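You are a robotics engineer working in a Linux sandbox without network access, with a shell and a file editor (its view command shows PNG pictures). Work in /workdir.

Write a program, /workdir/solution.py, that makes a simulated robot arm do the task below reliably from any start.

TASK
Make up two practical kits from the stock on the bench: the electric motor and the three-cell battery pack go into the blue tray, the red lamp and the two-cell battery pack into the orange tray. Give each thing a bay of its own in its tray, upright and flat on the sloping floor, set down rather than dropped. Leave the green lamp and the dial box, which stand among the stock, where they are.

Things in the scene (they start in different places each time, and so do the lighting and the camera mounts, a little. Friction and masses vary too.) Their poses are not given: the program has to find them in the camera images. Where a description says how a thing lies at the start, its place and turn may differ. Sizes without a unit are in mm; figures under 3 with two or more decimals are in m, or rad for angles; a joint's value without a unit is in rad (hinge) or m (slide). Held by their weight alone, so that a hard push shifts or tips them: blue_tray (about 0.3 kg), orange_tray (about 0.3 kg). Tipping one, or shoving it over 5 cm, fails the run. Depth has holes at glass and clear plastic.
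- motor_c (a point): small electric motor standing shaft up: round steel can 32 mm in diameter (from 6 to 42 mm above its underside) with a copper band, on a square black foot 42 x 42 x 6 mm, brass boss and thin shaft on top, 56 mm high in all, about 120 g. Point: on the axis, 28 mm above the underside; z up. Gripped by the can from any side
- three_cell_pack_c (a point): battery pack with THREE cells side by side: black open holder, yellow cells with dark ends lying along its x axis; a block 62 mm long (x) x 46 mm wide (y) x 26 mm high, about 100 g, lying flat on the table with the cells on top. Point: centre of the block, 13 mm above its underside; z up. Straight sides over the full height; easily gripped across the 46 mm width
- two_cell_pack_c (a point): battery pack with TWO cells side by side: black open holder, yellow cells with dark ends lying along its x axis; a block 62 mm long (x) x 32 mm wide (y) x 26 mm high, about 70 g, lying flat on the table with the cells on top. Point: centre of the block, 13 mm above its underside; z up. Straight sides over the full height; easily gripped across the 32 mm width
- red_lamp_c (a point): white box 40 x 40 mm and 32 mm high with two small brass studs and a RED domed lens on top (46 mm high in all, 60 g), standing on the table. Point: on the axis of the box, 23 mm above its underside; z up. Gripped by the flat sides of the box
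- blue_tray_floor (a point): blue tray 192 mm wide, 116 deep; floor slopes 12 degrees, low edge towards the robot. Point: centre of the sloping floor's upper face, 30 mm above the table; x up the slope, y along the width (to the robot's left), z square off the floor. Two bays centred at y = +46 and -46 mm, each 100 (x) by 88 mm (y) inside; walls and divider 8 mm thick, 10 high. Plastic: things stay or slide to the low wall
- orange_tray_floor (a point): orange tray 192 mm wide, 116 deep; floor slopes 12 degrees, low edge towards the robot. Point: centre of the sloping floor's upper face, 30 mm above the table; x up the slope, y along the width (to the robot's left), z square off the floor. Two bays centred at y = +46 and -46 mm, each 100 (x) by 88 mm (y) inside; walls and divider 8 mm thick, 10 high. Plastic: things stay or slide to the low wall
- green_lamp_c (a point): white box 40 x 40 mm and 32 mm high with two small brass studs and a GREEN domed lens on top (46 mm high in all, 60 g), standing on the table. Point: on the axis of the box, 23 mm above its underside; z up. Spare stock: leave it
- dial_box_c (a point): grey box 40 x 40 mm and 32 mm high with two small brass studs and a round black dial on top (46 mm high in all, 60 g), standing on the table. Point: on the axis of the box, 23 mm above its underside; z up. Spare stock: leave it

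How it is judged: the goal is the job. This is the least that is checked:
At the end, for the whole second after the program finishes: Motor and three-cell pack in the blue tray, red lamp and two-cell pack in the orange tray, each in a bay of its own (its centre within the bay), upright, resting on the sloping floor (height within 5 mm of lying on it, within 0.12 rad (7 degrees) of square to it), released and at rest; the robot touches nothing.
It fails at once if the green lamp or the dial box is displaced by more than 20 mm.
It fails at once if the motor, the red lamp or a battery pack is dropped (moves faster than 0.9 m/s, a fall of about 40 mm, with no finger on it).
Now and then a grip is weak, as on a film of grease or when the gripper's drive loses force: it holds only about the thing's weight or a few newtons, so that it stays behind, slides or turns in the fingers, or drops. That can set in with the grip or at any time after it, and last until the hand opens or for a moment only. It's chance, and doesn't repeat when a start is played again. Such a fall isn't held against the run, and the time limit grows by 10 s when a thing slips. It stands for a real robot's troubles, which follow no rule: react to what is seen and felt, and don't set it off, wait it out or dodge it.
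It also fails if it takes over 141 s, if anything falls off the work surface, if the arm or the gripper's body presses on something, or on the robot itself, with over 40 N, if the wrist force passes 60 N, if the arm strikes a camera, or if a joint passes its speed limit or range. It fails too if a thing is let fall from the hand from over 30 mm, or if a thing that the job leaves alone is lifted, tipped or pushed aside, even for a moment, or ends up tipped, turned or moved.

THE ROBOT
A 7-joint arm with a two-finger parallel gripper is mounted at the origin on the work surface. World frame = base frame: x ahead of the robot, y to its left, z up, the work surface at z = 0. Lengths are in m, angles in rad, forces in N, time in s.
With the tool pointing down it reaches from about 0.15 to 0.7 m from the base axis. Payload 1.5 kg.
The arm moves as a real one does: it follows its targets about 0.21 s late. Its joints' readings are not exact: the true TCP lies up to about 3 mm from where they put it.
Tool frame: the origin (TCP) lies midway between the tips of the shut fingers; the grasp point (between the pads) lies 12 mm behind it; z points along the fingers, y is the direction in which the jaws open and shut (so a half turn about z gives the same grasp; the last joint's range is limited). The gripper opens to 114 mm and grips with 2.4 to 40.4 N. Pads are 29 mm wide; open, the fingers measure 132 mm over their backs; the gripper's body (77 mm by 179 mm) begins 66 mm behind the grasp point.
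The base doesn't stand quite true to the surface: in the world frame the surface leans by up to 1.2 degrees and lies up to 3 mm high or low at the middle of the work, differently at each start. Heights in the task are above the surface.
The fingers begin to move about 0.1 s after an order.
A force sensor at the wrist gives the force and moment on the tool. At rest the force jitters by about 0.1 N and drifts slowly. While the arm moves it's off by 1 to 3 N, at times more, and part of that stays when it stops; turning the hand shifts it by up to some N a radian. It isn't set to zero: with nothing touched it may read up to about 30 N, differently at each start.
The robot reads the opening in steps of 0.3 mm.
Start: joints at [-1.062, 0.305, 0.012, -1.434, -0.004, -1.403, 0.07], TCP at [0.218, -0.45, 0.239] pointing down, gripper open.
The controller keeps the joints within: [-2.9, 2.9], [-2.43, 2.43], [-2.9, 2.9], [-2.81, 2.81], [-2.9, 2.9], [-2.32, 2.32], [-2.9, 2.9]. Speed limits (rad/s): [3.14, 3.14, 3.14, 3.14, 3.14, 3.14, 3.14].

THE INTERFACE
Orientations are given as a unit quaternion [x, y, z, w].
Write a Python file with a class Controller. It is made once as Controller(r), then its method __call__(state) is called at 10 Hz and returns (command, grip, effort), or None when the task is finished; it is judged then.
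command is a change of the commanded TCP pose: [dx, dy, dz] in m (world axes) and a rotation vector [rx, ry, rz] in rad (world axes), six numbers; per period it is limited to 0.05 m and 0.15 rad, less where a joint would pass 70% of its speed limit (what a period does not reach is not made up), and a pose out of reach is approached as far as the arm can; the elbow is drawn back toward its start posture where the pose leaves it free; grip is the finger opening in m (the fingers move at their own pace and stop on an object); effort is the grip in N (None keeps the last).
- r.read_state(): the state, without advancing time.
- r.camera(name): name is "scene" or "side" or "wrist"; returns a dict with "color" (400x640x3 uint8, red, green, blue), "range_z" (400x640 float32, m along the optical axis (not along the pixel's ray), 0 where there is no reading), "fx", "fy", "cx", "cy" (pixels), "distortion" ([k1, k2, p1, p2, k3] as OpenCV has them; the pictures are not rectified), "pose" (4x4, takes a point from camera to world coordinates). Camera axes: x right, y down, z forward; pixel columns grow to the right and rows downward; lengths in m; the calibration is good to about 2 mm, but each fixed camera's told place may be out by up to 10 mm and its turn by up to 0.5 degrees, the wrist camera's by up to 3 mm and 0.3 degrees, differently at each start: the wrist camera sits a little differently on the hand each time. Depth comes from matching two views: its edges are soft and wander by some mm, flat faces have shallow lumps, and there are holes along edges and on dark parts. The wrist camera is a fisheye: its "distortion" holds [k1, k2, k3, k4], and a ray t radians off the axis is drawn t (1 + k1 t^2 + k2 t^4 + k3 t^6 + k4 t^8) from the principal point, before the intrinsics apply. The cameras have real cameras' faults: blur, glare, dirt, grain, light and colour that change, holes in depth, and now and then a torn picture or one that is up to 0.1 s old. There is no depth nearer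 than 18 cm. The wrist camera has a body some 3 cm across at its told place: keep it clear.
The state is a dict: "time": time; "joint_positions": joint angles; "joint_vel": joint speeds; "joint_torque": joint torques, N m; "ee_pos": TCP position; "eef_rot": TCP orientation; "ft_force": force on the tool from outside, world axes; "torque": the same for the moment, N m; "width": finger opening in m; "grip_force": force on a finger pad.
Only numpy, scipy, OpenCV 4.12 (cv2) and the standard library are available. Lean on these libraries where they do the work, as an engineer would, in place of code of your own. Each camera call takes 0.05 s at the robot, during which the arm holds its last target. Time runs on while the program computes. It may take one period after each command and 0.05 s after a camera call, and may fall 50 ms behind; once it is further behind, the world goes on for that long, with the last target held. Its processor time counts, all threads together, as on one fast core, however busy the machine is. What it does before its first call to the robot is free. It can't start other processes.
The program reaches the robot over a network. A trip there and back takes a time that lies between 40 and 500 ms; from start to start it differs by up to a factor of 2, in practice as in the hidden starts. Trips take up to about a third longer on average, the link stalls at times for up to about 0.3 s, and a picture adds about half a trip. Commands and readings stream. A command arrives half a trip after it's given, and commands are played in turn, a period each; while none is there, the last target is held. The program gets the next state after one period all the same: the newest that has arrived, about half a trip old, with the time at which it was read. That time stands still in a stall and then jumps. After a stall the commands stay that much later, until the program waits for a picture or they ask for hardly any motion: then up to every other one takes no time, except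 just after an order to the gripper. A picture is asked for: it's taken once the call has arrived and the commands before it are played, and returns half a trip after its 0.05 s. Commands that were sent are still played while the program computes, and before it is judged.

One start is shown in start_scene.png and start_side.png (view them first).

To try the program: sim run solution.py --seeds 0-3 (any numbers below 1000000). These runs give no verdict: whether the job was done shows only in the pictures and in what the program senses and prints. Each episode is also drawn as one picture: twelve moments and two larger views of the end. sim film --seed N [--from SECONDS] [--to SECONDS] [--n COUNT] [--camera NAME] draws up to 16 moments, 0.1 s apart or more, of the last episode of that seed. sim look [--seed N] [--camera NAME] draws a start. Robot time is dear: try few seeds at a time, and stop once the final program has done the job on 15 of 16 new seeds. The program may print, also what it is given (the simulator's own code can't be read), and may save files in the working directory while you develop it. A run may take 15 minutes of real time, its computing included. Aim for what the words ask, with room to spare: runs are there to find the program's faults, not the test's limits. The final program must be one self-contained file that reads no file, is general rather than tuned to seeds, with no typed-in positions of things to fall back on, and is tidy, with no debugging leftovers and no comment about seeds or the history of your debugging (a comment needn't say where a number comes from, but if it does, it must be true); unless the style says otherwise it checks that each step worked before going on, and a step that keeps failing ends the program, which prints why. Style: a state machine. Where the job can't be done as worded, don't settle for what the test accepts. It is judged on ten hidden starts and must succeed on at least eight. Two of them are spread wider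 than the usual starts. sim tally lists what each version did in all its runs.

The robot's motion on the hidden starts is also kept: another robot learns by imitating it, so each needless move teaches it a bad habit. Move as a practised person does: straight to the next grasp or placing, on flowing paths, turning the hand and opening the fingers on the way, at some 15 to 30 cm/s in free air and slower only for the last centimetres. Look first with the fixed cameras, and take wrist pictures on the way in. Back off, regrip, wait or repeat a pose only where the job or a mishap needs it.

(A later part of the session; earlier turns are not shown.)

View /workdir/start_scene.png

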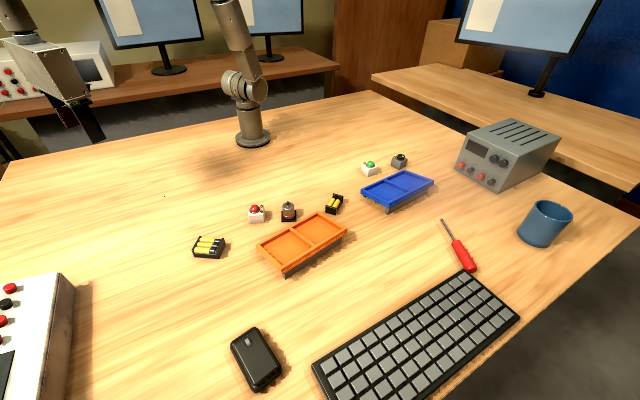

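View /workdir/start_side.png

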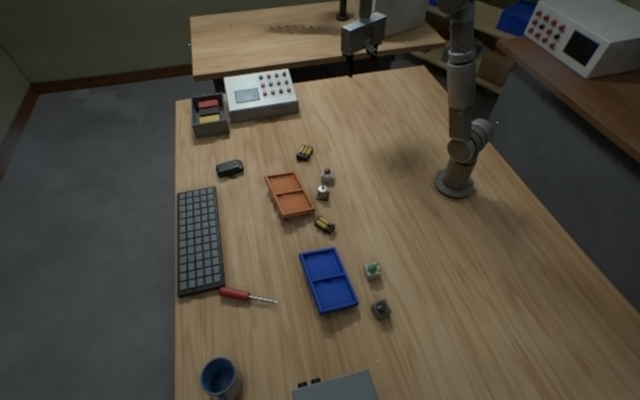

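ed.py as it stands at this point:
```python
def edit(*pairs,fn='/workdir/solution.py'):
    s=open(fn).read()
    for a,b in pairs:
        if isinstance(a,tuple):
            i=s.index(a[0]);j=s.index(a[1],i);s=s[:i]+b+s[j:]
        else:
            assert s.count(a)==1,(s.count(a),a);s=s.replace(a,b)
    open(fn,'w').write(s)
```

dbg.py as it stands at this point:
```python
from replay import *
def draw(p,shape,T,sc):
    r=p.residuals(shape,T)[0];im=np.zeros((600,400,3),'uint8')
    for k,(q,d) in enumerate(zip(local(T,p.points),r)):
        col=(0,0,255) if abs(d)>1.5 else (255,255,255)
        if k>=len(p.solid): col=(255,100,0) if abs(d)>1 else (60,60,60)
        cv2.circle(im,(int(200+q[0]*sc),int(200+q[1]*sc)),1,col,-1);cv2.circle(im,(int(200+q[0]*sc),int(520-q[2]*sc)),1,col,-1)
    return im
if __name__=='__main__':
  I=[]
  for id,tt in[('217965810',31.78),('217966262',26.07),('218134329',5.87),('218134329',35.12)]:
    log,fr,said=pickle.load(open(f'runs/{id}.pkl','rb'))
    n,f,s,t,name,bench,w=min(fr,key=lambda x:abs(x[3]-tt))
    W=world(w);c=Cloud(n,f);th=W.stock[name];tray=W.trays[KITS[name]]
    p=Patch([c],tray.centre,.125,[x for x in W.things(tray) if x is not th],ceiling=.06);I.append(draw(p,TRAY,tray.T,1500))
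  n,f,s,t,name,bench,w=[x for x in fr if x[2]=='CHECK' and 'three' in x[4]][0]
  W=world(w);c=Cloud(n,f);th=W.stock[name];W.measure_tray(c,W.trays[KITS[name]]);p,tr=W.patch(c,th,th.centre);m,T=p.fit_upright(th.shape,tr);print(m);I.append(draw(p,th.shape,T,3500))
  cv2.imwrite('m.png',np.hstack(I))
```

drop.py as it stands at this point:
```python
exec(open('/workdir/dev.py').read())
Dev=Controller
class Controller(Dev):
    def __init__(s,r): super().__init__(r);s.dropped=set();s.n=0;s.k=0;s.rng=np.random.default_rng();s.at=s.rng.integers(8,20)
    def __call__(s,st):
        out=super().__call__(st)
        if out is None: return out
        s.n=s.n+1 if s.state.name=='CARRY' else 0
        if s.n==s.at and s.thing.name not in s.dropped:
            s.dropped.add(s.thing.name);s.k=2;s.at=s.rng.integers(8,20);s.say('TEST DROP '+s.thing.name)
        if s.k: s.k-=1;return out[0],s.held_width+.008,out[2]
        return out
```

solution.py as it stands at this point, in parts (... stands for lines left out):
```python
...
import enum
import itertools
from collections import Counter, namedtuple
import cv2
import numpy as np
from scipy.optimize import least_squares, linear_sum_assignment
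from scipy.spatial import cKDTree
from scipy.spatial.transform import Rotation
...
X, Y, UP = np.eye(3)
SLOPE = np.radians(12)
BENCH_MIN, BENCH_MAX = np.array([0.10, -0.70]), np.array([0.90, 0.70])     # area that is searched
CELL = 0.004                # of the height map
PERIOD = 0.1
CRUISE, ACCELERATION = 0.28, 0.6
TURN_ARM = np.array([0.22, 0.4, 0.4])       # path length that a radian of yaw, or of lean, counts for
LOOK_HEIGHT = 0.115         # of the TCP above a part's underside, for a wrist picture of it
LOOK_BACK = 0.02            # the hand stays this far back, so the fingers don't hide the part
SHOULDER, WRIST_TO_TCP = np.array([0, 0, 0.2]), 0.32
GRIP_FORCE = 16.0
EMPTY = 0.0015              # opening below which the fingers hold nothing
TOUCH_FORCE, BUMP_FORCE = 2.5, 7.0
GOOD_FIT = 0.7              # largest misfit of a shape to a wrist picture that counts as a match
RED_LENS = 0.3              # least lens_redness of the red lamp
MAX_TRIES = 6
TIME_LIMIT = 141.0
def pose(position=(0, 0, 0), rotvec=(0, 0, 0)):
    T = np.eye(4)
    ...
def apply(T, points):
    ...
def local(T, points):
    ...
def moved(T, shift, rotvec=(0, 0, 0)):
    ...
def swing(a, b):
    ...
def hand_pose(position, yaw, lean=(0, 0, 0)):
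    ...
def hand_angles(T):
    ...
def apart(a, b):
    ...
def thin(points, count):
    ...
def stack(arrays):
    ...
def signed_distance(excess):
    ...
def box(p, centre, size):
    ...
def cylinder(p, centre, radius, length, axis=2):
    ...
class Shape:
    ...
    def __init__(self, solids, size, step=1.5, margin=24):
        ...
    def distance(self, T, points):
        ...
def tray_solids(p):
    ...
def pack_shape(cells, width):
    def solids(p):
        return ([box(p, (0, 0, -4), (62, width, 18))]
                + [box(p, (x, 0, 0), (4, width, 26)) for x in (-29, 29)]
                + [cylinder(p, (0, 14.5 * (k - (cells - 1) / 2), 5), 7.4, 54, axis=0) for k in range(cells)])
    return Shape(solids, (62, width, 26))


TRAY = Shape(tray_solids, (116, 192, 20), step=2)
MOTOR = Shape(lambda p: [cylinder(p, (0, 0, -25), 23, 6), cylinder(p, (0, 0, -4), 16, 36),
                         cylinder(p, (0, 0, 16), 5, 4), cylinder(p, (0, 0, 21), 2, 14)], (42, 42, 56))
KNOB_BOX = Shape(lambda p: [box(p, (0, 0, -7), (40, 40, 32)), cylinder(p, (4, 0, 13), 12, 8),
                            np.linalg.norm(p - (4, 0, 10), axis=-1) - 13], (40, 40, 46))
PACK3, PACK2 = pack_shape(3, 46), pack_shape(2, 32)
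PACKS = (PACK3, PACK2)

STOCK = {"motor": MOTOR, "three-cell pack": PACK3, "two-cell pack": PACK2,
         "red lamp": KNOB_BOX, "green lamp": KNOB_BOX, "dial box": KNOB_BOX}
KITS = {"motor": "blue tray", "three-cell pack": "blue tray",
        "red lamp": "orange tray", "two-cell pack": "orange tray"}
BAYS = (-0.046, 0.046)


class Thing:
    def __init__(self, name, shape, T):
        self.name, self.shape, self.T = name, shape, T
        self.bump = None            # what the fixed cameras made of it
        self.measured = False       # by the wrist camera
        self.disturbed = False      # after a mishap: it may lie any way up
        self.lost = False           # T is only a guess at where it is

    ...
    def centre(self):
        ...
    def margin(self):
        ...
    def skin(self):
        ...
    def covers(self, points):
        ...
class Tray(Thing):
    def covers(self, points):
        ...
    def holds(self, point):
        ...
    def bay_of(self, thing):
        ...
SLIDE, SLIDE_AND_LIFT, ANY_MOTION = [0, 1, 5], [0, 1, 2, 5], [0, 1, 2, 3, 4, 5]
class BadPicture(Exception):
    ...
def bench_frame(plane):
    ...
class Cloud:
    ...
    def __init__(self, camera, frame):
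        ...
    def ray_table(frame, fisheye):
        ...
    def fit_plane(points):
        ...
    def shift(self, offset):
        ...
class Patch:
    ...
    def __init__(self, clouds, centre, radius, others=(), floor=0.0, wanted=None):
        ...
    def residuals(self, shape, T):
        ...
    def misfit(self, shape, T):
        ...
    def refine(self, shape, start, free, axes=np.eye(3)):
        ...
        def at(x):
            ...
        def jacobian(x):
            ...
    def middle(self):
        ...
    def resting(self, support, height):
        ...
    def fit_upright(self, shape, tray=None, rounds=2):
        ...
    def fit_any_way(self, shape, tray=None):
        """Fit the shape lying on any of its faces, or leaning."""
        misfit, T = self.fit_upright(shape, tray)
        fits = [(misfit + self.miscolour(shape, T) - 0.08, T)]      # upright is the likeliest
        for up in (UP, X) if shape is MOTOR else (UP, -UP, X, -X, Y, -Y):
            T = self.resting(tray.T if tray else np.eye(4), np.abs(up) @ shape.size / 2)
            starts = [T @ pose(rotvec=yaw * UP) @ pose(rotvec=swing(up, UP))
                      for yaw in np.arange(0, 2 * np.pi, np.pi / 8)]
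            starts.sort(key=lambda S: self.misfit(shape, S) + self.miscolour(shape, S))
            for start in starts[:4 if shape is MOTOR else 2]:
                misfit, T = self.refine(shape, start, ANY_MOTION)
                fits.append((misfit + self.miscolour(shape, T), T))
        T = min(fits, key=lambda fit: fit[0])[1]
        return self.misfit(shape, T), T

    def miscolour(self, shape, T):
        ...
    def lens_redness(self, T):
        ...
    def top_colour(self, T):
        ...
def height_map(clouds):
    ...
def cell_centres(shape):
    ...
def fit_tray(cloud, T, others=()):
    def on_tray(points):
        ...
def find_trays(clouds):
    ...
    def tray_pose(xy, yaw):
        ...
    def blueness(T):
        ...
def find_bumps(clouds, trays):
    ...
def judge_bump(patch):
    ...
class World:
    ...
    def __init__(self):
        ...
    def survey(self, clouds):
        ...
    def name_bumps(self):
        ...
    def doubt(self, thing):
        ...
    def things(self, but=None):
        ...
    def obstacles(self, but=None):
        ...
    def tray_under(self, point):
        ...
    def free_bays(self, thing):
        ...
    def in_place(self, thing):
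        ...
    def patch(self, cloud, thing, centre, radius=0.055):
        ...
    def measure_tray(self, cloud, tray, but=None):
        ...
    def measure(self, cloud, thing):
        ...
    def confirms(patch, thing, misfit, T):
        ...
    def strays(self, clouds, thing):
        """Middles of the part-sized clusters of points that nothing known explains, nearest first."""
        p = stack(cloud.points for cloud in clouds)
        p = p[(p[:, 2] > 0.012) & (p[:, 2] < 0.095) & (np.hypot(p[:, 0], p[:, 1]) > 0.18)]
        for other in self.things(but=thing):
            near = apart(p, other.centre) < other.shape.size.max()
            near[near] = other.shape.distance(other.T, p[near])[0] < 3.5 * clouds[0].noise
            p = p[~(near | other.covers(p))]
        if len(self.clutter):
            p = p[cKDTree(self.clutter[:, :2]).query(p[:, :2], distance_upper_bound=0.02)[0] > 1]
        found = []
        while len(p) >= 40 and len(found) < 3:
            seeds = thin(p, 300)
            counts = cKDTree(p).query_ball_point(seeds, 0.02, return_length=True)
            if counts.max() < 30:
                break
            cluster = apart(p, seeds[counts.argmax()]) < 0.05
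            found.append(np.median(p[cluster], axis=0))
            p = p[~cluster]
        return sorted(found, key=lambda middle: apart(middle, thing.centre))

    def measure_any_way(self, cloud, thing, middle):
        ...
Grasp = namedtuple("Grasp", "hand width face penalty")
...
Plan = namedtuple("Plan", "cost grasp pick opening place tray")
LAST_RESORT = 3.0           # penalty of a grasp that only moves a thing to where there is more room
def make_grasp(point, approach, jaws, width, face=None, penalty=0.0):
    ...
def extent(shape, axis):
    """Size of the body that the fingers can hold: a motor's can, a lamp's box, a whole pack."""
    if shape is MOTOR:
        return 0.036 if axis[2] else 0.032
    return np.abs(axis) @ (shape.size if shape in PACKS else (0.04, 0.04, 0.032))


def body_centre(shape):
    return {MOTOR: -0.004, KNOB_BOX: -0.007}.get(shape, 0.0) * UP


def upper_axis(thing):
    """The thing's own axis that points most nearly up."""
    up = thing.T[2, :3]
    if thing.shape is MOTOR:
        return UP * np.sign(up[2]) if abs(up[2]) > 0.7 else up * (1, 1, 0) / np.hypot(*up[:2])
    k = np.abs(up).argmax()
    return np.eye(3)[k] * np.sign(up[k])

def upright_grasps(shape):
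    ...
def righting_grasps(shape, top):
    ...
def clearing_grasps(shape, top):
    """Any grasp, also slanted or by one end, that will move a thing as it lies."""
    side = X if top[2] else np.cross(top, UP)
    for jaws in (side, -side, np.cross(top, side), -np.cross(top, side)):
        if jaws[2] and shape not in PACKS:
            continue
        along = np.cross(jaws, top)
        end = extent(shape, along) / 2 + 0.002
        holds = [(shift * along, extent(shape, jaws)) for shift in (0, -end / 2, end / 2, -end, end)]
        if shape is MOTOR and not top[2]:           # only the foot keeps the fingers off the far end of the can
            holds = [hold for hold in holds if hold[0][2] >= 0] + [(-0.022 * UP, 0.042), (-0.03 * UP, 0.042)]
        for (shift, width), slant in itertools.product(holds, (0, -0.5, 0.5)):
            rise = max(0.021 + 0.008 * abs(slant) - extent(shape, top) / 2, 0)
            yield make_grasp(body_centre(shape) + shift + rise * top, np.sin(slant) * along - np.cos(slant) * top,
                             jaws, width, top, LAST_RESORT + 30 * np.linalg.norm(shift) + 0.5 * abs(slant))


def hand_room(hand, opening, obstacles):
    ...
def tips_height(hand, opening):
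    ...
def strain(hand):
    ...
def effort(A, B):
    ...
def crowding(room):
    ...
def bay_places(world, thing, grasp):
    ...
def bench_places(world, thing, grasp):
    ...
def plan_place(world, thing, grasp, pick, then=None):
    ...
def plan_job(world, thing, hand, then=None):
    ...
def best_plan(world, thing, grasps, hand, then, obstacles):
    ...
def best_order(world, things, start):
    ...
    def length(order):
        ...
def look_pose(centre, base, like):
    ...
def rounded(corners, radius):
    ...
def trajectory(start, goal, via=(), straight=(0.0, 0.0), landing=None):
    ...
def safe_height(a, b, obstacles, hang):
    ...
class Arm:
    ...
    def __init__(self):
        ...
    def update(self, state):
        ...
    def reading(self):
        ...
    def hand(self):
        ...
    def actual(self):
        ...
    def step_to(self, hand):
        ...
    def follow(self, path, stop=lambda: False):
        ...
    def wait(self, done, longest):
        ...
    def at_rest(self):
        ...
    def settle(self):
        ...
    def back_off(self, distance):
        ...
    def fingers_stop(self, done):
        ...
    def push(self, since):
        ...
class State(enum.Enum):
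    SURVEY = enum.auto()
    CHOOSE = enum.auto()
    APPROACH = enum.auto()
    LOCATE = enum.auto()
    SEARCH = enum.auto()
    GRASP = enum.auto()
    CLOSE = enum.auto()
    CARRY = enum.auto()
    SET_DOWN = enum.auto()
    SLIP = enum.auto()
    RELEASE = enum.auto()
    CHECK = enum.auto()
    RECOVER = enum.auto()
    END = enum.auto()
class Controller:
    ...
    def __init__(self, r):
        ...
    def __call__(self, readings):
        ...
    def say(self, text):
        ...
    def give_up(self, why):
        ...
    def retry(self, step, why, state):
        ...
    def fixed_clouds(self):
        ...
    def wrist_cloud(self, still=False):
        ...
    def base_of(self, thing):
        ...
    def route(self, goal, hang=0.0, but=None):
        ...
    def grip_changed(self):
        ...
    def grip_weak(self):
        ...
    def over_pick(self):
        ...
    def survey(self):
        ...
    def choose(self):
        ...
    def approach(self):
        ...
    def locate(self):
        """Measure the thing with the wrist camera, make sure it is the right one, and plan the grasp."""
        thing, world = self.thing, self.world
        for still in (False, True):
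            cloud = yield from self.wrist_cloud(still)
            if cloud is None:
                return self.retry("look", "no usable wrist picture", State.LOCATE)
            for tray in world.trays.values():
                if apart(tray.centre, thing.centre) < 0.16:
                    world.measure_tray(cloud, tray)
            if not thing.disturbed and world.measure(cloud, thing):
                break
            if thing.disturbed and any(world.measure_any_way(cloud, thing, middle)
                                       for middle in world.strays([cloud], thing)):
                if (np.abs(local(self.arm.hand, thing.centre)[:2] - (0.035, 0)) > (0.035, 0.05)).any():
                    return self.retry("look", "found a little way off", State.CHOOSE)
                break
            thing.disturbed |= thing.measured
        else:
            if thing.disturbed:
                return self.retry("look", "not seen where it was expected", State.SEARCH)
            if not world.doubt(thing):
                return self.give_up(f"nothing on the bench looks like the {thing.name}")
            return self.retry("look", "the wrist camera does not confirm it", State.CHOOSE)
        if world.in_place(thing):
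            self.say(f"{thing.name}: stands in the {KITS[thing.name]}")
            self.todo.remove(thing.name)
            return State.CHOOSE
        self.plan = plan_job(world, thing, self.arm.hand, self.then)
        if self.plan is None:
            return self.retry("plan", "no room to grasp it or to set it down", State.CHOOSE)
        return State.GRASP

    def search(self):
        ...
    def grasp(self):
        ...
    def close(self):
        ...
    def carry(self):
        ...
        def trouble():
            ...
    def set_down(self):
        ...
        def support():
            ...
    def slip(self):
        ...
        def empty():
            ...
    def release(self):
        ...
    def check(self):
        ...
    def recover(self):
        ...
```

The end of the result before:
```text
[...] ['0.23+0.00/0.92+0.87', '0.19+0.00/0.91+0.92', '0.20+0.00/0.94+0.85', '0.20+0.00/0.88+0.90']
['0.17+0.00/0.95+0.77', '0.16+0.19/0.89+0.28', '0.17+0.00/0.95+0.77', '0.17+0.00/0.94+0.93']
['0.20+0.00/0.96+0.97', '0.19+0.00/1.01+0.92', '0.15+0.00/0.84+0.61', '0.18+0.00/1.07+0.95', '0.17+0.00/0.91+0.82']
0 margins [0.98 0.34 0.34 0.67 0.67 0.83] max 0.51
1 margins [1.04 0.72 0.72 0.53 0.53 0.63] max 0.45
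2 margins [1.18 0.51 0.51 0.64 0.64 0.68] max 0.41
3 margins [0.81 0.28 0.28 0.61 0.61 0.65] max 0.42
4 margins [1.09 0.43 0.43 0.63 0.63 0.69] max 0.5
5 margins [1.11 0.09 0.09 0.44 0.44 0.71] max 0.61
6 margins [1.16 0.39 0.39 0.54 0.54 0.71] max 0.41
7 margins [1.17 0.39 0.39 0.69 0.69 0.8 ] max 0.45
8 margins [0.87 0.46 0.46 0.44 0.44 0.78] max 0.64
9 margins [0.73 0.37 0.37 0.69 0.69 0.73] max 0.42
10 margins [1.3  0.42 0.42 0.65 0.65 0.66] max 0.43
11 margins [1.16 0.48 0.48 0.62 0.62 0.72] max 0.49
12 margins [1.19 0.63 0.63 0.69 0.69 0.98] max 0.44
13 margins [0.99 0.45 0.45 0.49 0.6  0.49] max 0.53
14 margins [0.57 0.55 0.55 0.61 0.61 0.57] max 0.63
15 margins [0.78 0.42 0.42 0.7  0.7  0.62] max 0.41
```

```bash
cd /workdir; python3 - <<'E'
from ed import edit
edit(("cylinder(p, (0, 0, -25), 23, 6), cylinder(p, (0, 0, -4)","box(p, (0, 0, -25), (42, 42, 6)), cylinder(p, (0, 0, -4)"))
E
cat > t6.py <<'E'
from dbg import *
I=[]
for id,tt in[('218466224',56.6),('218466224',14.2),('218466224',12.5)]:
    log,fr,said=pickle.load(open(f'runs/{id}.pkl','rb'))
    k=min(range(len(fr)),key=lambda k:abs(fr[k][3]-tt));n,f,s,t,name,bench,w=fr[k]
    W=world(w);c=Cloud(n,f);th=W.stock[name]
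    for tr in W.trays.values(): W.measure_tray(c,tr)
    S=W.strays([c],th);print(S)
    for mid in S[:1]:
      p,tr=W.patch(c,th,mid,.05);m,T=p.fit_any_way(MOTOR,tr);print(m,tr,T[2,:3],T[:3,2],T[:3,3]);I.append(draw(p,MOTOR,T@pose(rotvec=np.pi/2*Y),3500));th.T=T
    ob=W.obstacles(th)
    for g in clearing_grasps(MOTOR,upper_axis(th)):
        pk=th.T@g.hand
        if k==len(fr)-5 or tt>50: print('  ',round(g.penalty,2),g.width,'%.4f %.4f'%(hand_room(pk,g.width+.006,ob),tips_height(pk,g.width)),strain(pk),plan_place(W,th,g,pk) is None)
cv2.imwrite('m.png',np.hstack(I))
E
export OMP_NUM_THREADS=1 OPENBLAS_NUM_THREADS=1; python3 t6.py
```

View /workdir/m.png

```text
[array([0.5488, 0.0709, 0.0334]), array([0.8609, 0.0496, 0.0212]), array([0.8579, 0.1311, 0.0205])]
0.14201871693506954 None [ 0.987   0.0164 -0.1597] [ 0.8282  0.5372 -0.1597] [0.5573 0.0729 0.0174]
   3.0 0.032 -0.0049 0.0088 inf False
   3.25 0.032 -0.0049 0.0086 inf False
   3.25 0.032 -0.0049 0.0108 inf False
   3.3 0.032 -0.0049 0.0072 inf False
   3.55 0.032 -0.0049 0.0070 inf False
   3.55 0.032 -0.0049 0.0092 inf False
   3.6 0.032 -0.0049 0.0056 inf False
   3.85 0.032 -0.0049 0.0054 inf False
   3.85 0.032 -0.0049 0.0076 inf False
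   3.66 0.042 -0.0034 0.0123 inf False
   3.91 0.042 -0.0048 0.0121 inf False
   3.91 0.042 -0.0021 0.0143 inf False
   3.9 0.042 -0.0006 0.0136 inf False
   4.15 0.042 -0.0034 0.0133 inf False
   4.15 0.042 -0.0010 0.0156 inf False
   3.0 0.032 -0.0049 0.0088 0.0 False
   3.25 0.032 -0.0049 0.0108 0.0 False
   3.25 0.032 -0.0049 0.0086 0.0 False
   3.3 0.032 -0.0049 0.0072 0.0 False
   3.55 0.032 -0.0049 0.0092 0.0 False
   3.55 0.032 -0.0049 0.0070 0.0 False
   3.6 0.032 -0.0049 0.0056 0.0 False
   3.85 0.032 -0.0049 0.0076 0.0 False
   3.85 0.032 -0.0049 0.0054 0.0 False
   3.66 0.042 -0.0034 0.0123 0.0 False
   3.91 0.042 -0.0021 0.0143 0.0 False
   3.91 0.042 -0.0048 0.0121 0.0 False
   3.9 0.042 -0.0006 0.0136 0.0 False
   4.15 0.042 -0.0010 0.0156 0.0 False
   4.15 0.042 -0.0034 0.0133 0.0 False
[array([0.5501, 0.0627, 0.0329]), array([0.7876, 0.264 , 0.0222]), array([0.6146, 0.5384, 0.0589])]
0.6196143133557425 None [0.9745 0.1171 0.1916] [-0.8351 -0.5156  0.1916] [0.546  0.0613 0.0193]
[array([0.5498, 0.0634, 0.0333]), array([0.58  , 0.5376, 0.0568]), array([ 0.496 , -0.5637,  0.0509])]
0.7603201023653308 None [ 0.9231 -0.3014  0.2389] [-0.8371 -0.4922  0.2389] [0.544  0.0612 0.0202]
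```

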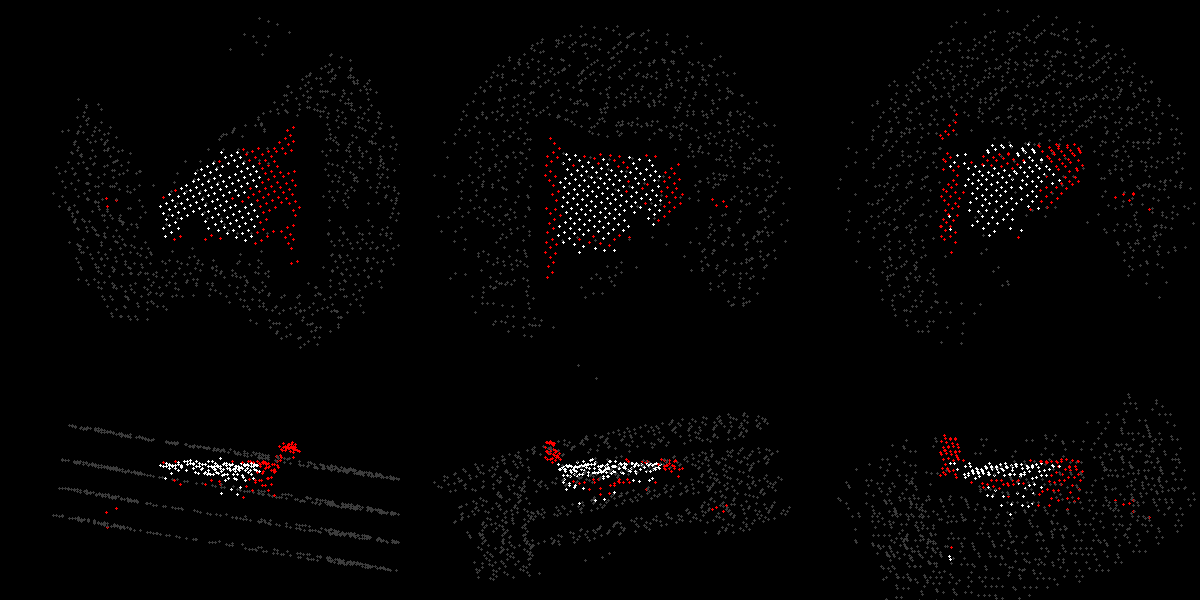

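```bash
cd /workdir; python3 - <<'E'
from ed import edit
edit(
(("            starts = [T @ pose(rotvec=yaw * UP) @ pose(rotvec=swing(up, UP))","                misfit, T = self.refine(shape, start, ANY_MOTION)"),
'''            lying = pose(rotvec=swing(up, UP)) @ pose(-body_centre(shape) * (1 - abs(up[2])))
            starts = [T @ pose(rotvec=yaw * UP) @ lying for yaw in np.arange(0, 2 * np.pi, np.pi / 8)]
            starts.sort(key=lambda S: self.misfit(shape, S) + self.miscolour(shape, S))
            for start in starts[:10 if shape is MOTOR and not up[2] else 2]:
'''),
('''def body_centre(shape):
    return {MOTOR: -0.004, KNOB_BOX: -0.007}.get(shape, 0.0) * UP


''',''),
("class Thing:\n",'''def body_centre(shape):
    """Middle of what the fingers hold: a motor's can, a lamp's box, a whole pack."""
    return {MOTOR: -0.004, KNOB_BOX: -0.007}.get(shape, 0.0) * UP


class Thing:
'''),
('''    """Size of the body that the fingers can hold: a motor's can, a lamp's box, a whole pack."""''','''    """Size of what the fingers hold, along one of the shape's axes."""'''),
('''        if shape is MOTOR and not top[2]:           # only the foot keeps the fingers off the far end of the can
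            holds = [hold for hold in holds if hold[0][2] >= 0] + [(-0.022 * UP, 0.042), (-0.03 * UP, 0.042)]
''','''        if shape is MOTOR and not top[2]:           # towards that end the fingers close on the foot
            holds = [hold for hold in holds if hold[0][2] >= 0] + [(z * UP, 0.042) for z in (-0.021, -0.027, -0.033)]
'''),
("        p = p[(p[:, 2] > 0.012) & (p[:, 2] < 0.095) & (np.hypot(p[:, 0], p[:, 1]) > 0.18)]\n","        radius = np.hypot(p[:, 0], p[:, 1])\n        p = p[(p[:, 2] > 0.012) & (p[:, 2] < 0.095) & (radius > 0.18) & (radius < 0.82)]\n"),
("for middle in world.strays([cloud], thing)):","for middle in world.strays([cloud], thing)\n                                       if apart(middle, cloud.eye) < 0.25):"),
)
E
export OMP_NUM_THREADS=1 OPENBLAS_NUM_THREADS=1; python3 t5.py | head -3;python3 t6.py | grep -v '^  '; sed -i 's/s.thing.name not in s.dropped:/s.thing.name not in s.dropped and len(s.dropped)<2:/' drop.py; sim run drop.py --seeds 22-25 | grep -v -e printed
```

```text
two-cell pack True [-0.5363 -0.1417 -0.832 ] [ 0.4604 -0.2682  0.0292] (np.float64(3.468846190430873), np.float64(0.032), np.float64(0.056), np.float64(3.0), array([ 0.5545,  0.0158, -0.832 ])) 0.3269164080000002 0.0839164659999998
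motor True [ 0.9873  0.0154 -0.158 ] [0.5575 0.073  0.0174] (np.float64(5.945936226268592), 0.042, 0.048, np.float64(3.99), array([-0.1326, -0.086 , -0.9874])) 0.2771206799999999 0.11873219399999968
motor True [ 0.9873 -0.0211 -0.1576] [0.5542 0.0667 0.0176] (np.float64(5.7261495761088925), 0.042, 0.052000000000000005, np.float64(4.24), array([ 0.2805,  0.1833, -0.9422])) 0.27798322799999964 0.09733191100000038
[array([0.5488, 0.0709, 0.0334]), array([0.7569, 0.2748, 0.0155])]
0.1412981374071669 None [ 0.9873  0.0154 -0.158 ] [ 0.8285  0.5373 -0.158 ] [0.5575 0.073  0.0174]
[array([0.5501, 0.0627, 0.0329]), array([0.587 , 0.5381, 0.0597]), array([ 0.5264, -0.5632,  0.0523])]
0.14695679637763104 None [ 0.9873 -0.0211 -0.1576] [ 0.8266  0.5402 -0.1576] [0.5542 0.0667 0.0176]
[array([0.5498, 0.0634, 0.0333]), array([0.5794, 0.5375, 0.058 ]), array([ 0.5013, -0.5636,  0.0511])]
0.14147827758714848 None [ 0.989   0.0041 -0.1475] [ 0.8373  0.5265 -0.1475] [0.5552 0.0681 0.0175]
seed 22: ran (85.47 s, 0.88 s of it while the program computed)
  peaks (forces smoothed over 0.04 s; joint_speed as a share of its limit): {'wrist_N': 8.53, 'joint_speed': 0.63}
    id 219001075
       5.6 s  TEST DROP red lamp
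       6.6 s  red lamp: slipped out of the fingers
       7.9 s  red lamp: found a little way off
      26.8 s  red lamp: stands in the orange tray
      31.9 s  TEST DROP two-cell pack
      32.8 s  two-cell pack: slipped out of the fingers
      34.1 s  two-cell pack: not seen where it was expected
      34.1 s  two-cell pack: found with the fixed cameras
      65.3 s  two-cell pack: stands in the orange tray
      66.6 s  red lamp: stands in the orange tray
      75.7 s  motor: stands in the blue tray
      83.9 s  three-cell pack: stands in the blue tray
      83.9 s  both kits are made up
seed 23: ran (86.04 s, 1.83 s of it while the program computed)
  peaks (forces smoothed over 0.04 s; joint_speed as a share of its limit): {'wrist_N': 10.01, 'joint_speed': 0.49}
    id 219001084
       5.9 s  TEST DROP two-cell pack
       6.7 s  two-cell pack: slipped out of the fingers
       7.6 s  two-cell pack: found a little way off
      11.5 s  red lamp: slipping in the fingers
      17.5 s  TEST DROP red lamp
      18.4 s  red lamp: slipped out of the fingers
      19.6 s  red lamp: not seen where it was expected
      19.6 s  red lamp: found with the fixed cameras
      21.0 s  red lamp: found a little way off
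      29.5 s  red lamp: stands in the orange tray
      37.5 s  three-cell pack: stands in the blue tray
      44.5 s  motor: stands in the blue tray
      84.5 s  two-cell pack: stands in the orange tray
      84.5 s  both kits are made up
seed 24: ran (42.88 s, 0.3 s of it while the program computed)
  peaks (forces smoothed over 0.04 s; joint_speed as a share of its limit): {'wrist_N': 8.73, 'joint_speed': 0.35}
    id 219000648
       5.3 s  TEST DROP three-cell pack
       6.3 s  three-cell pack: slipped out of the fingers
      13.5 s  three-cell pack: stands in the blue tray
      17.3 s  TEST DROP motor
      18.2 s  motor: slipped out of the fingers
      25.1 s  motor: stands in the blue tray
      33.0 s  two-cell pack: stands in the orange tray
      41.3 s  red lamp: stands in the orange tray
      41.3 s  both kits are made up
seed 25: ran (28.52 s, 1.02 s of it while the program computed)
  peaks (forces smoothed over 0.04 s; joint_speed as a share of its limit): {'wrist_N': 6.7, 'joint_speed': 0.33}
    id 219000560
       5.5 s  TEST DROP motor
       6.3 s  motor: slipped out of the fingers
      12.8 s  motor: stands in the blue tray
      18.3 s  TEST DROP red lamp
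      19.2 s  red lamp: slipped out of the fingers
      20.5 s  red lamp: not seen where it was expected
      20.5 s  red lamp: found with the fixed cameras
      22.2 s  red lamp: not seen where it was expected
      22.2 s  red lamp: found with the fixed cameras
      23.4 s  red lamp: not seen where it was expected
      23.4 s  red lamp: found with the fixed cameras
      24.6 s  red lamp: not seen where it was expected
      24.6 s  red lamp: found with the fixed cameras
      25.7 s  red lamp: not seen where it was expected
      25.7 s  red lamp: found with the fixed cameras
      26.9 s  stopping: red lamp: not seen where it was expected, 6 times
seed 22 drawn, picture: /workdir/pics/film_35_22.png
seed 23 drawn, picture: /workdir/pics/film_35_23.png
seed 24 drawn, picture: /workdir/pics/film_35_24.png
seed 25 drawn, picture: /workdir/pics/film_35_25.png
4 run
```

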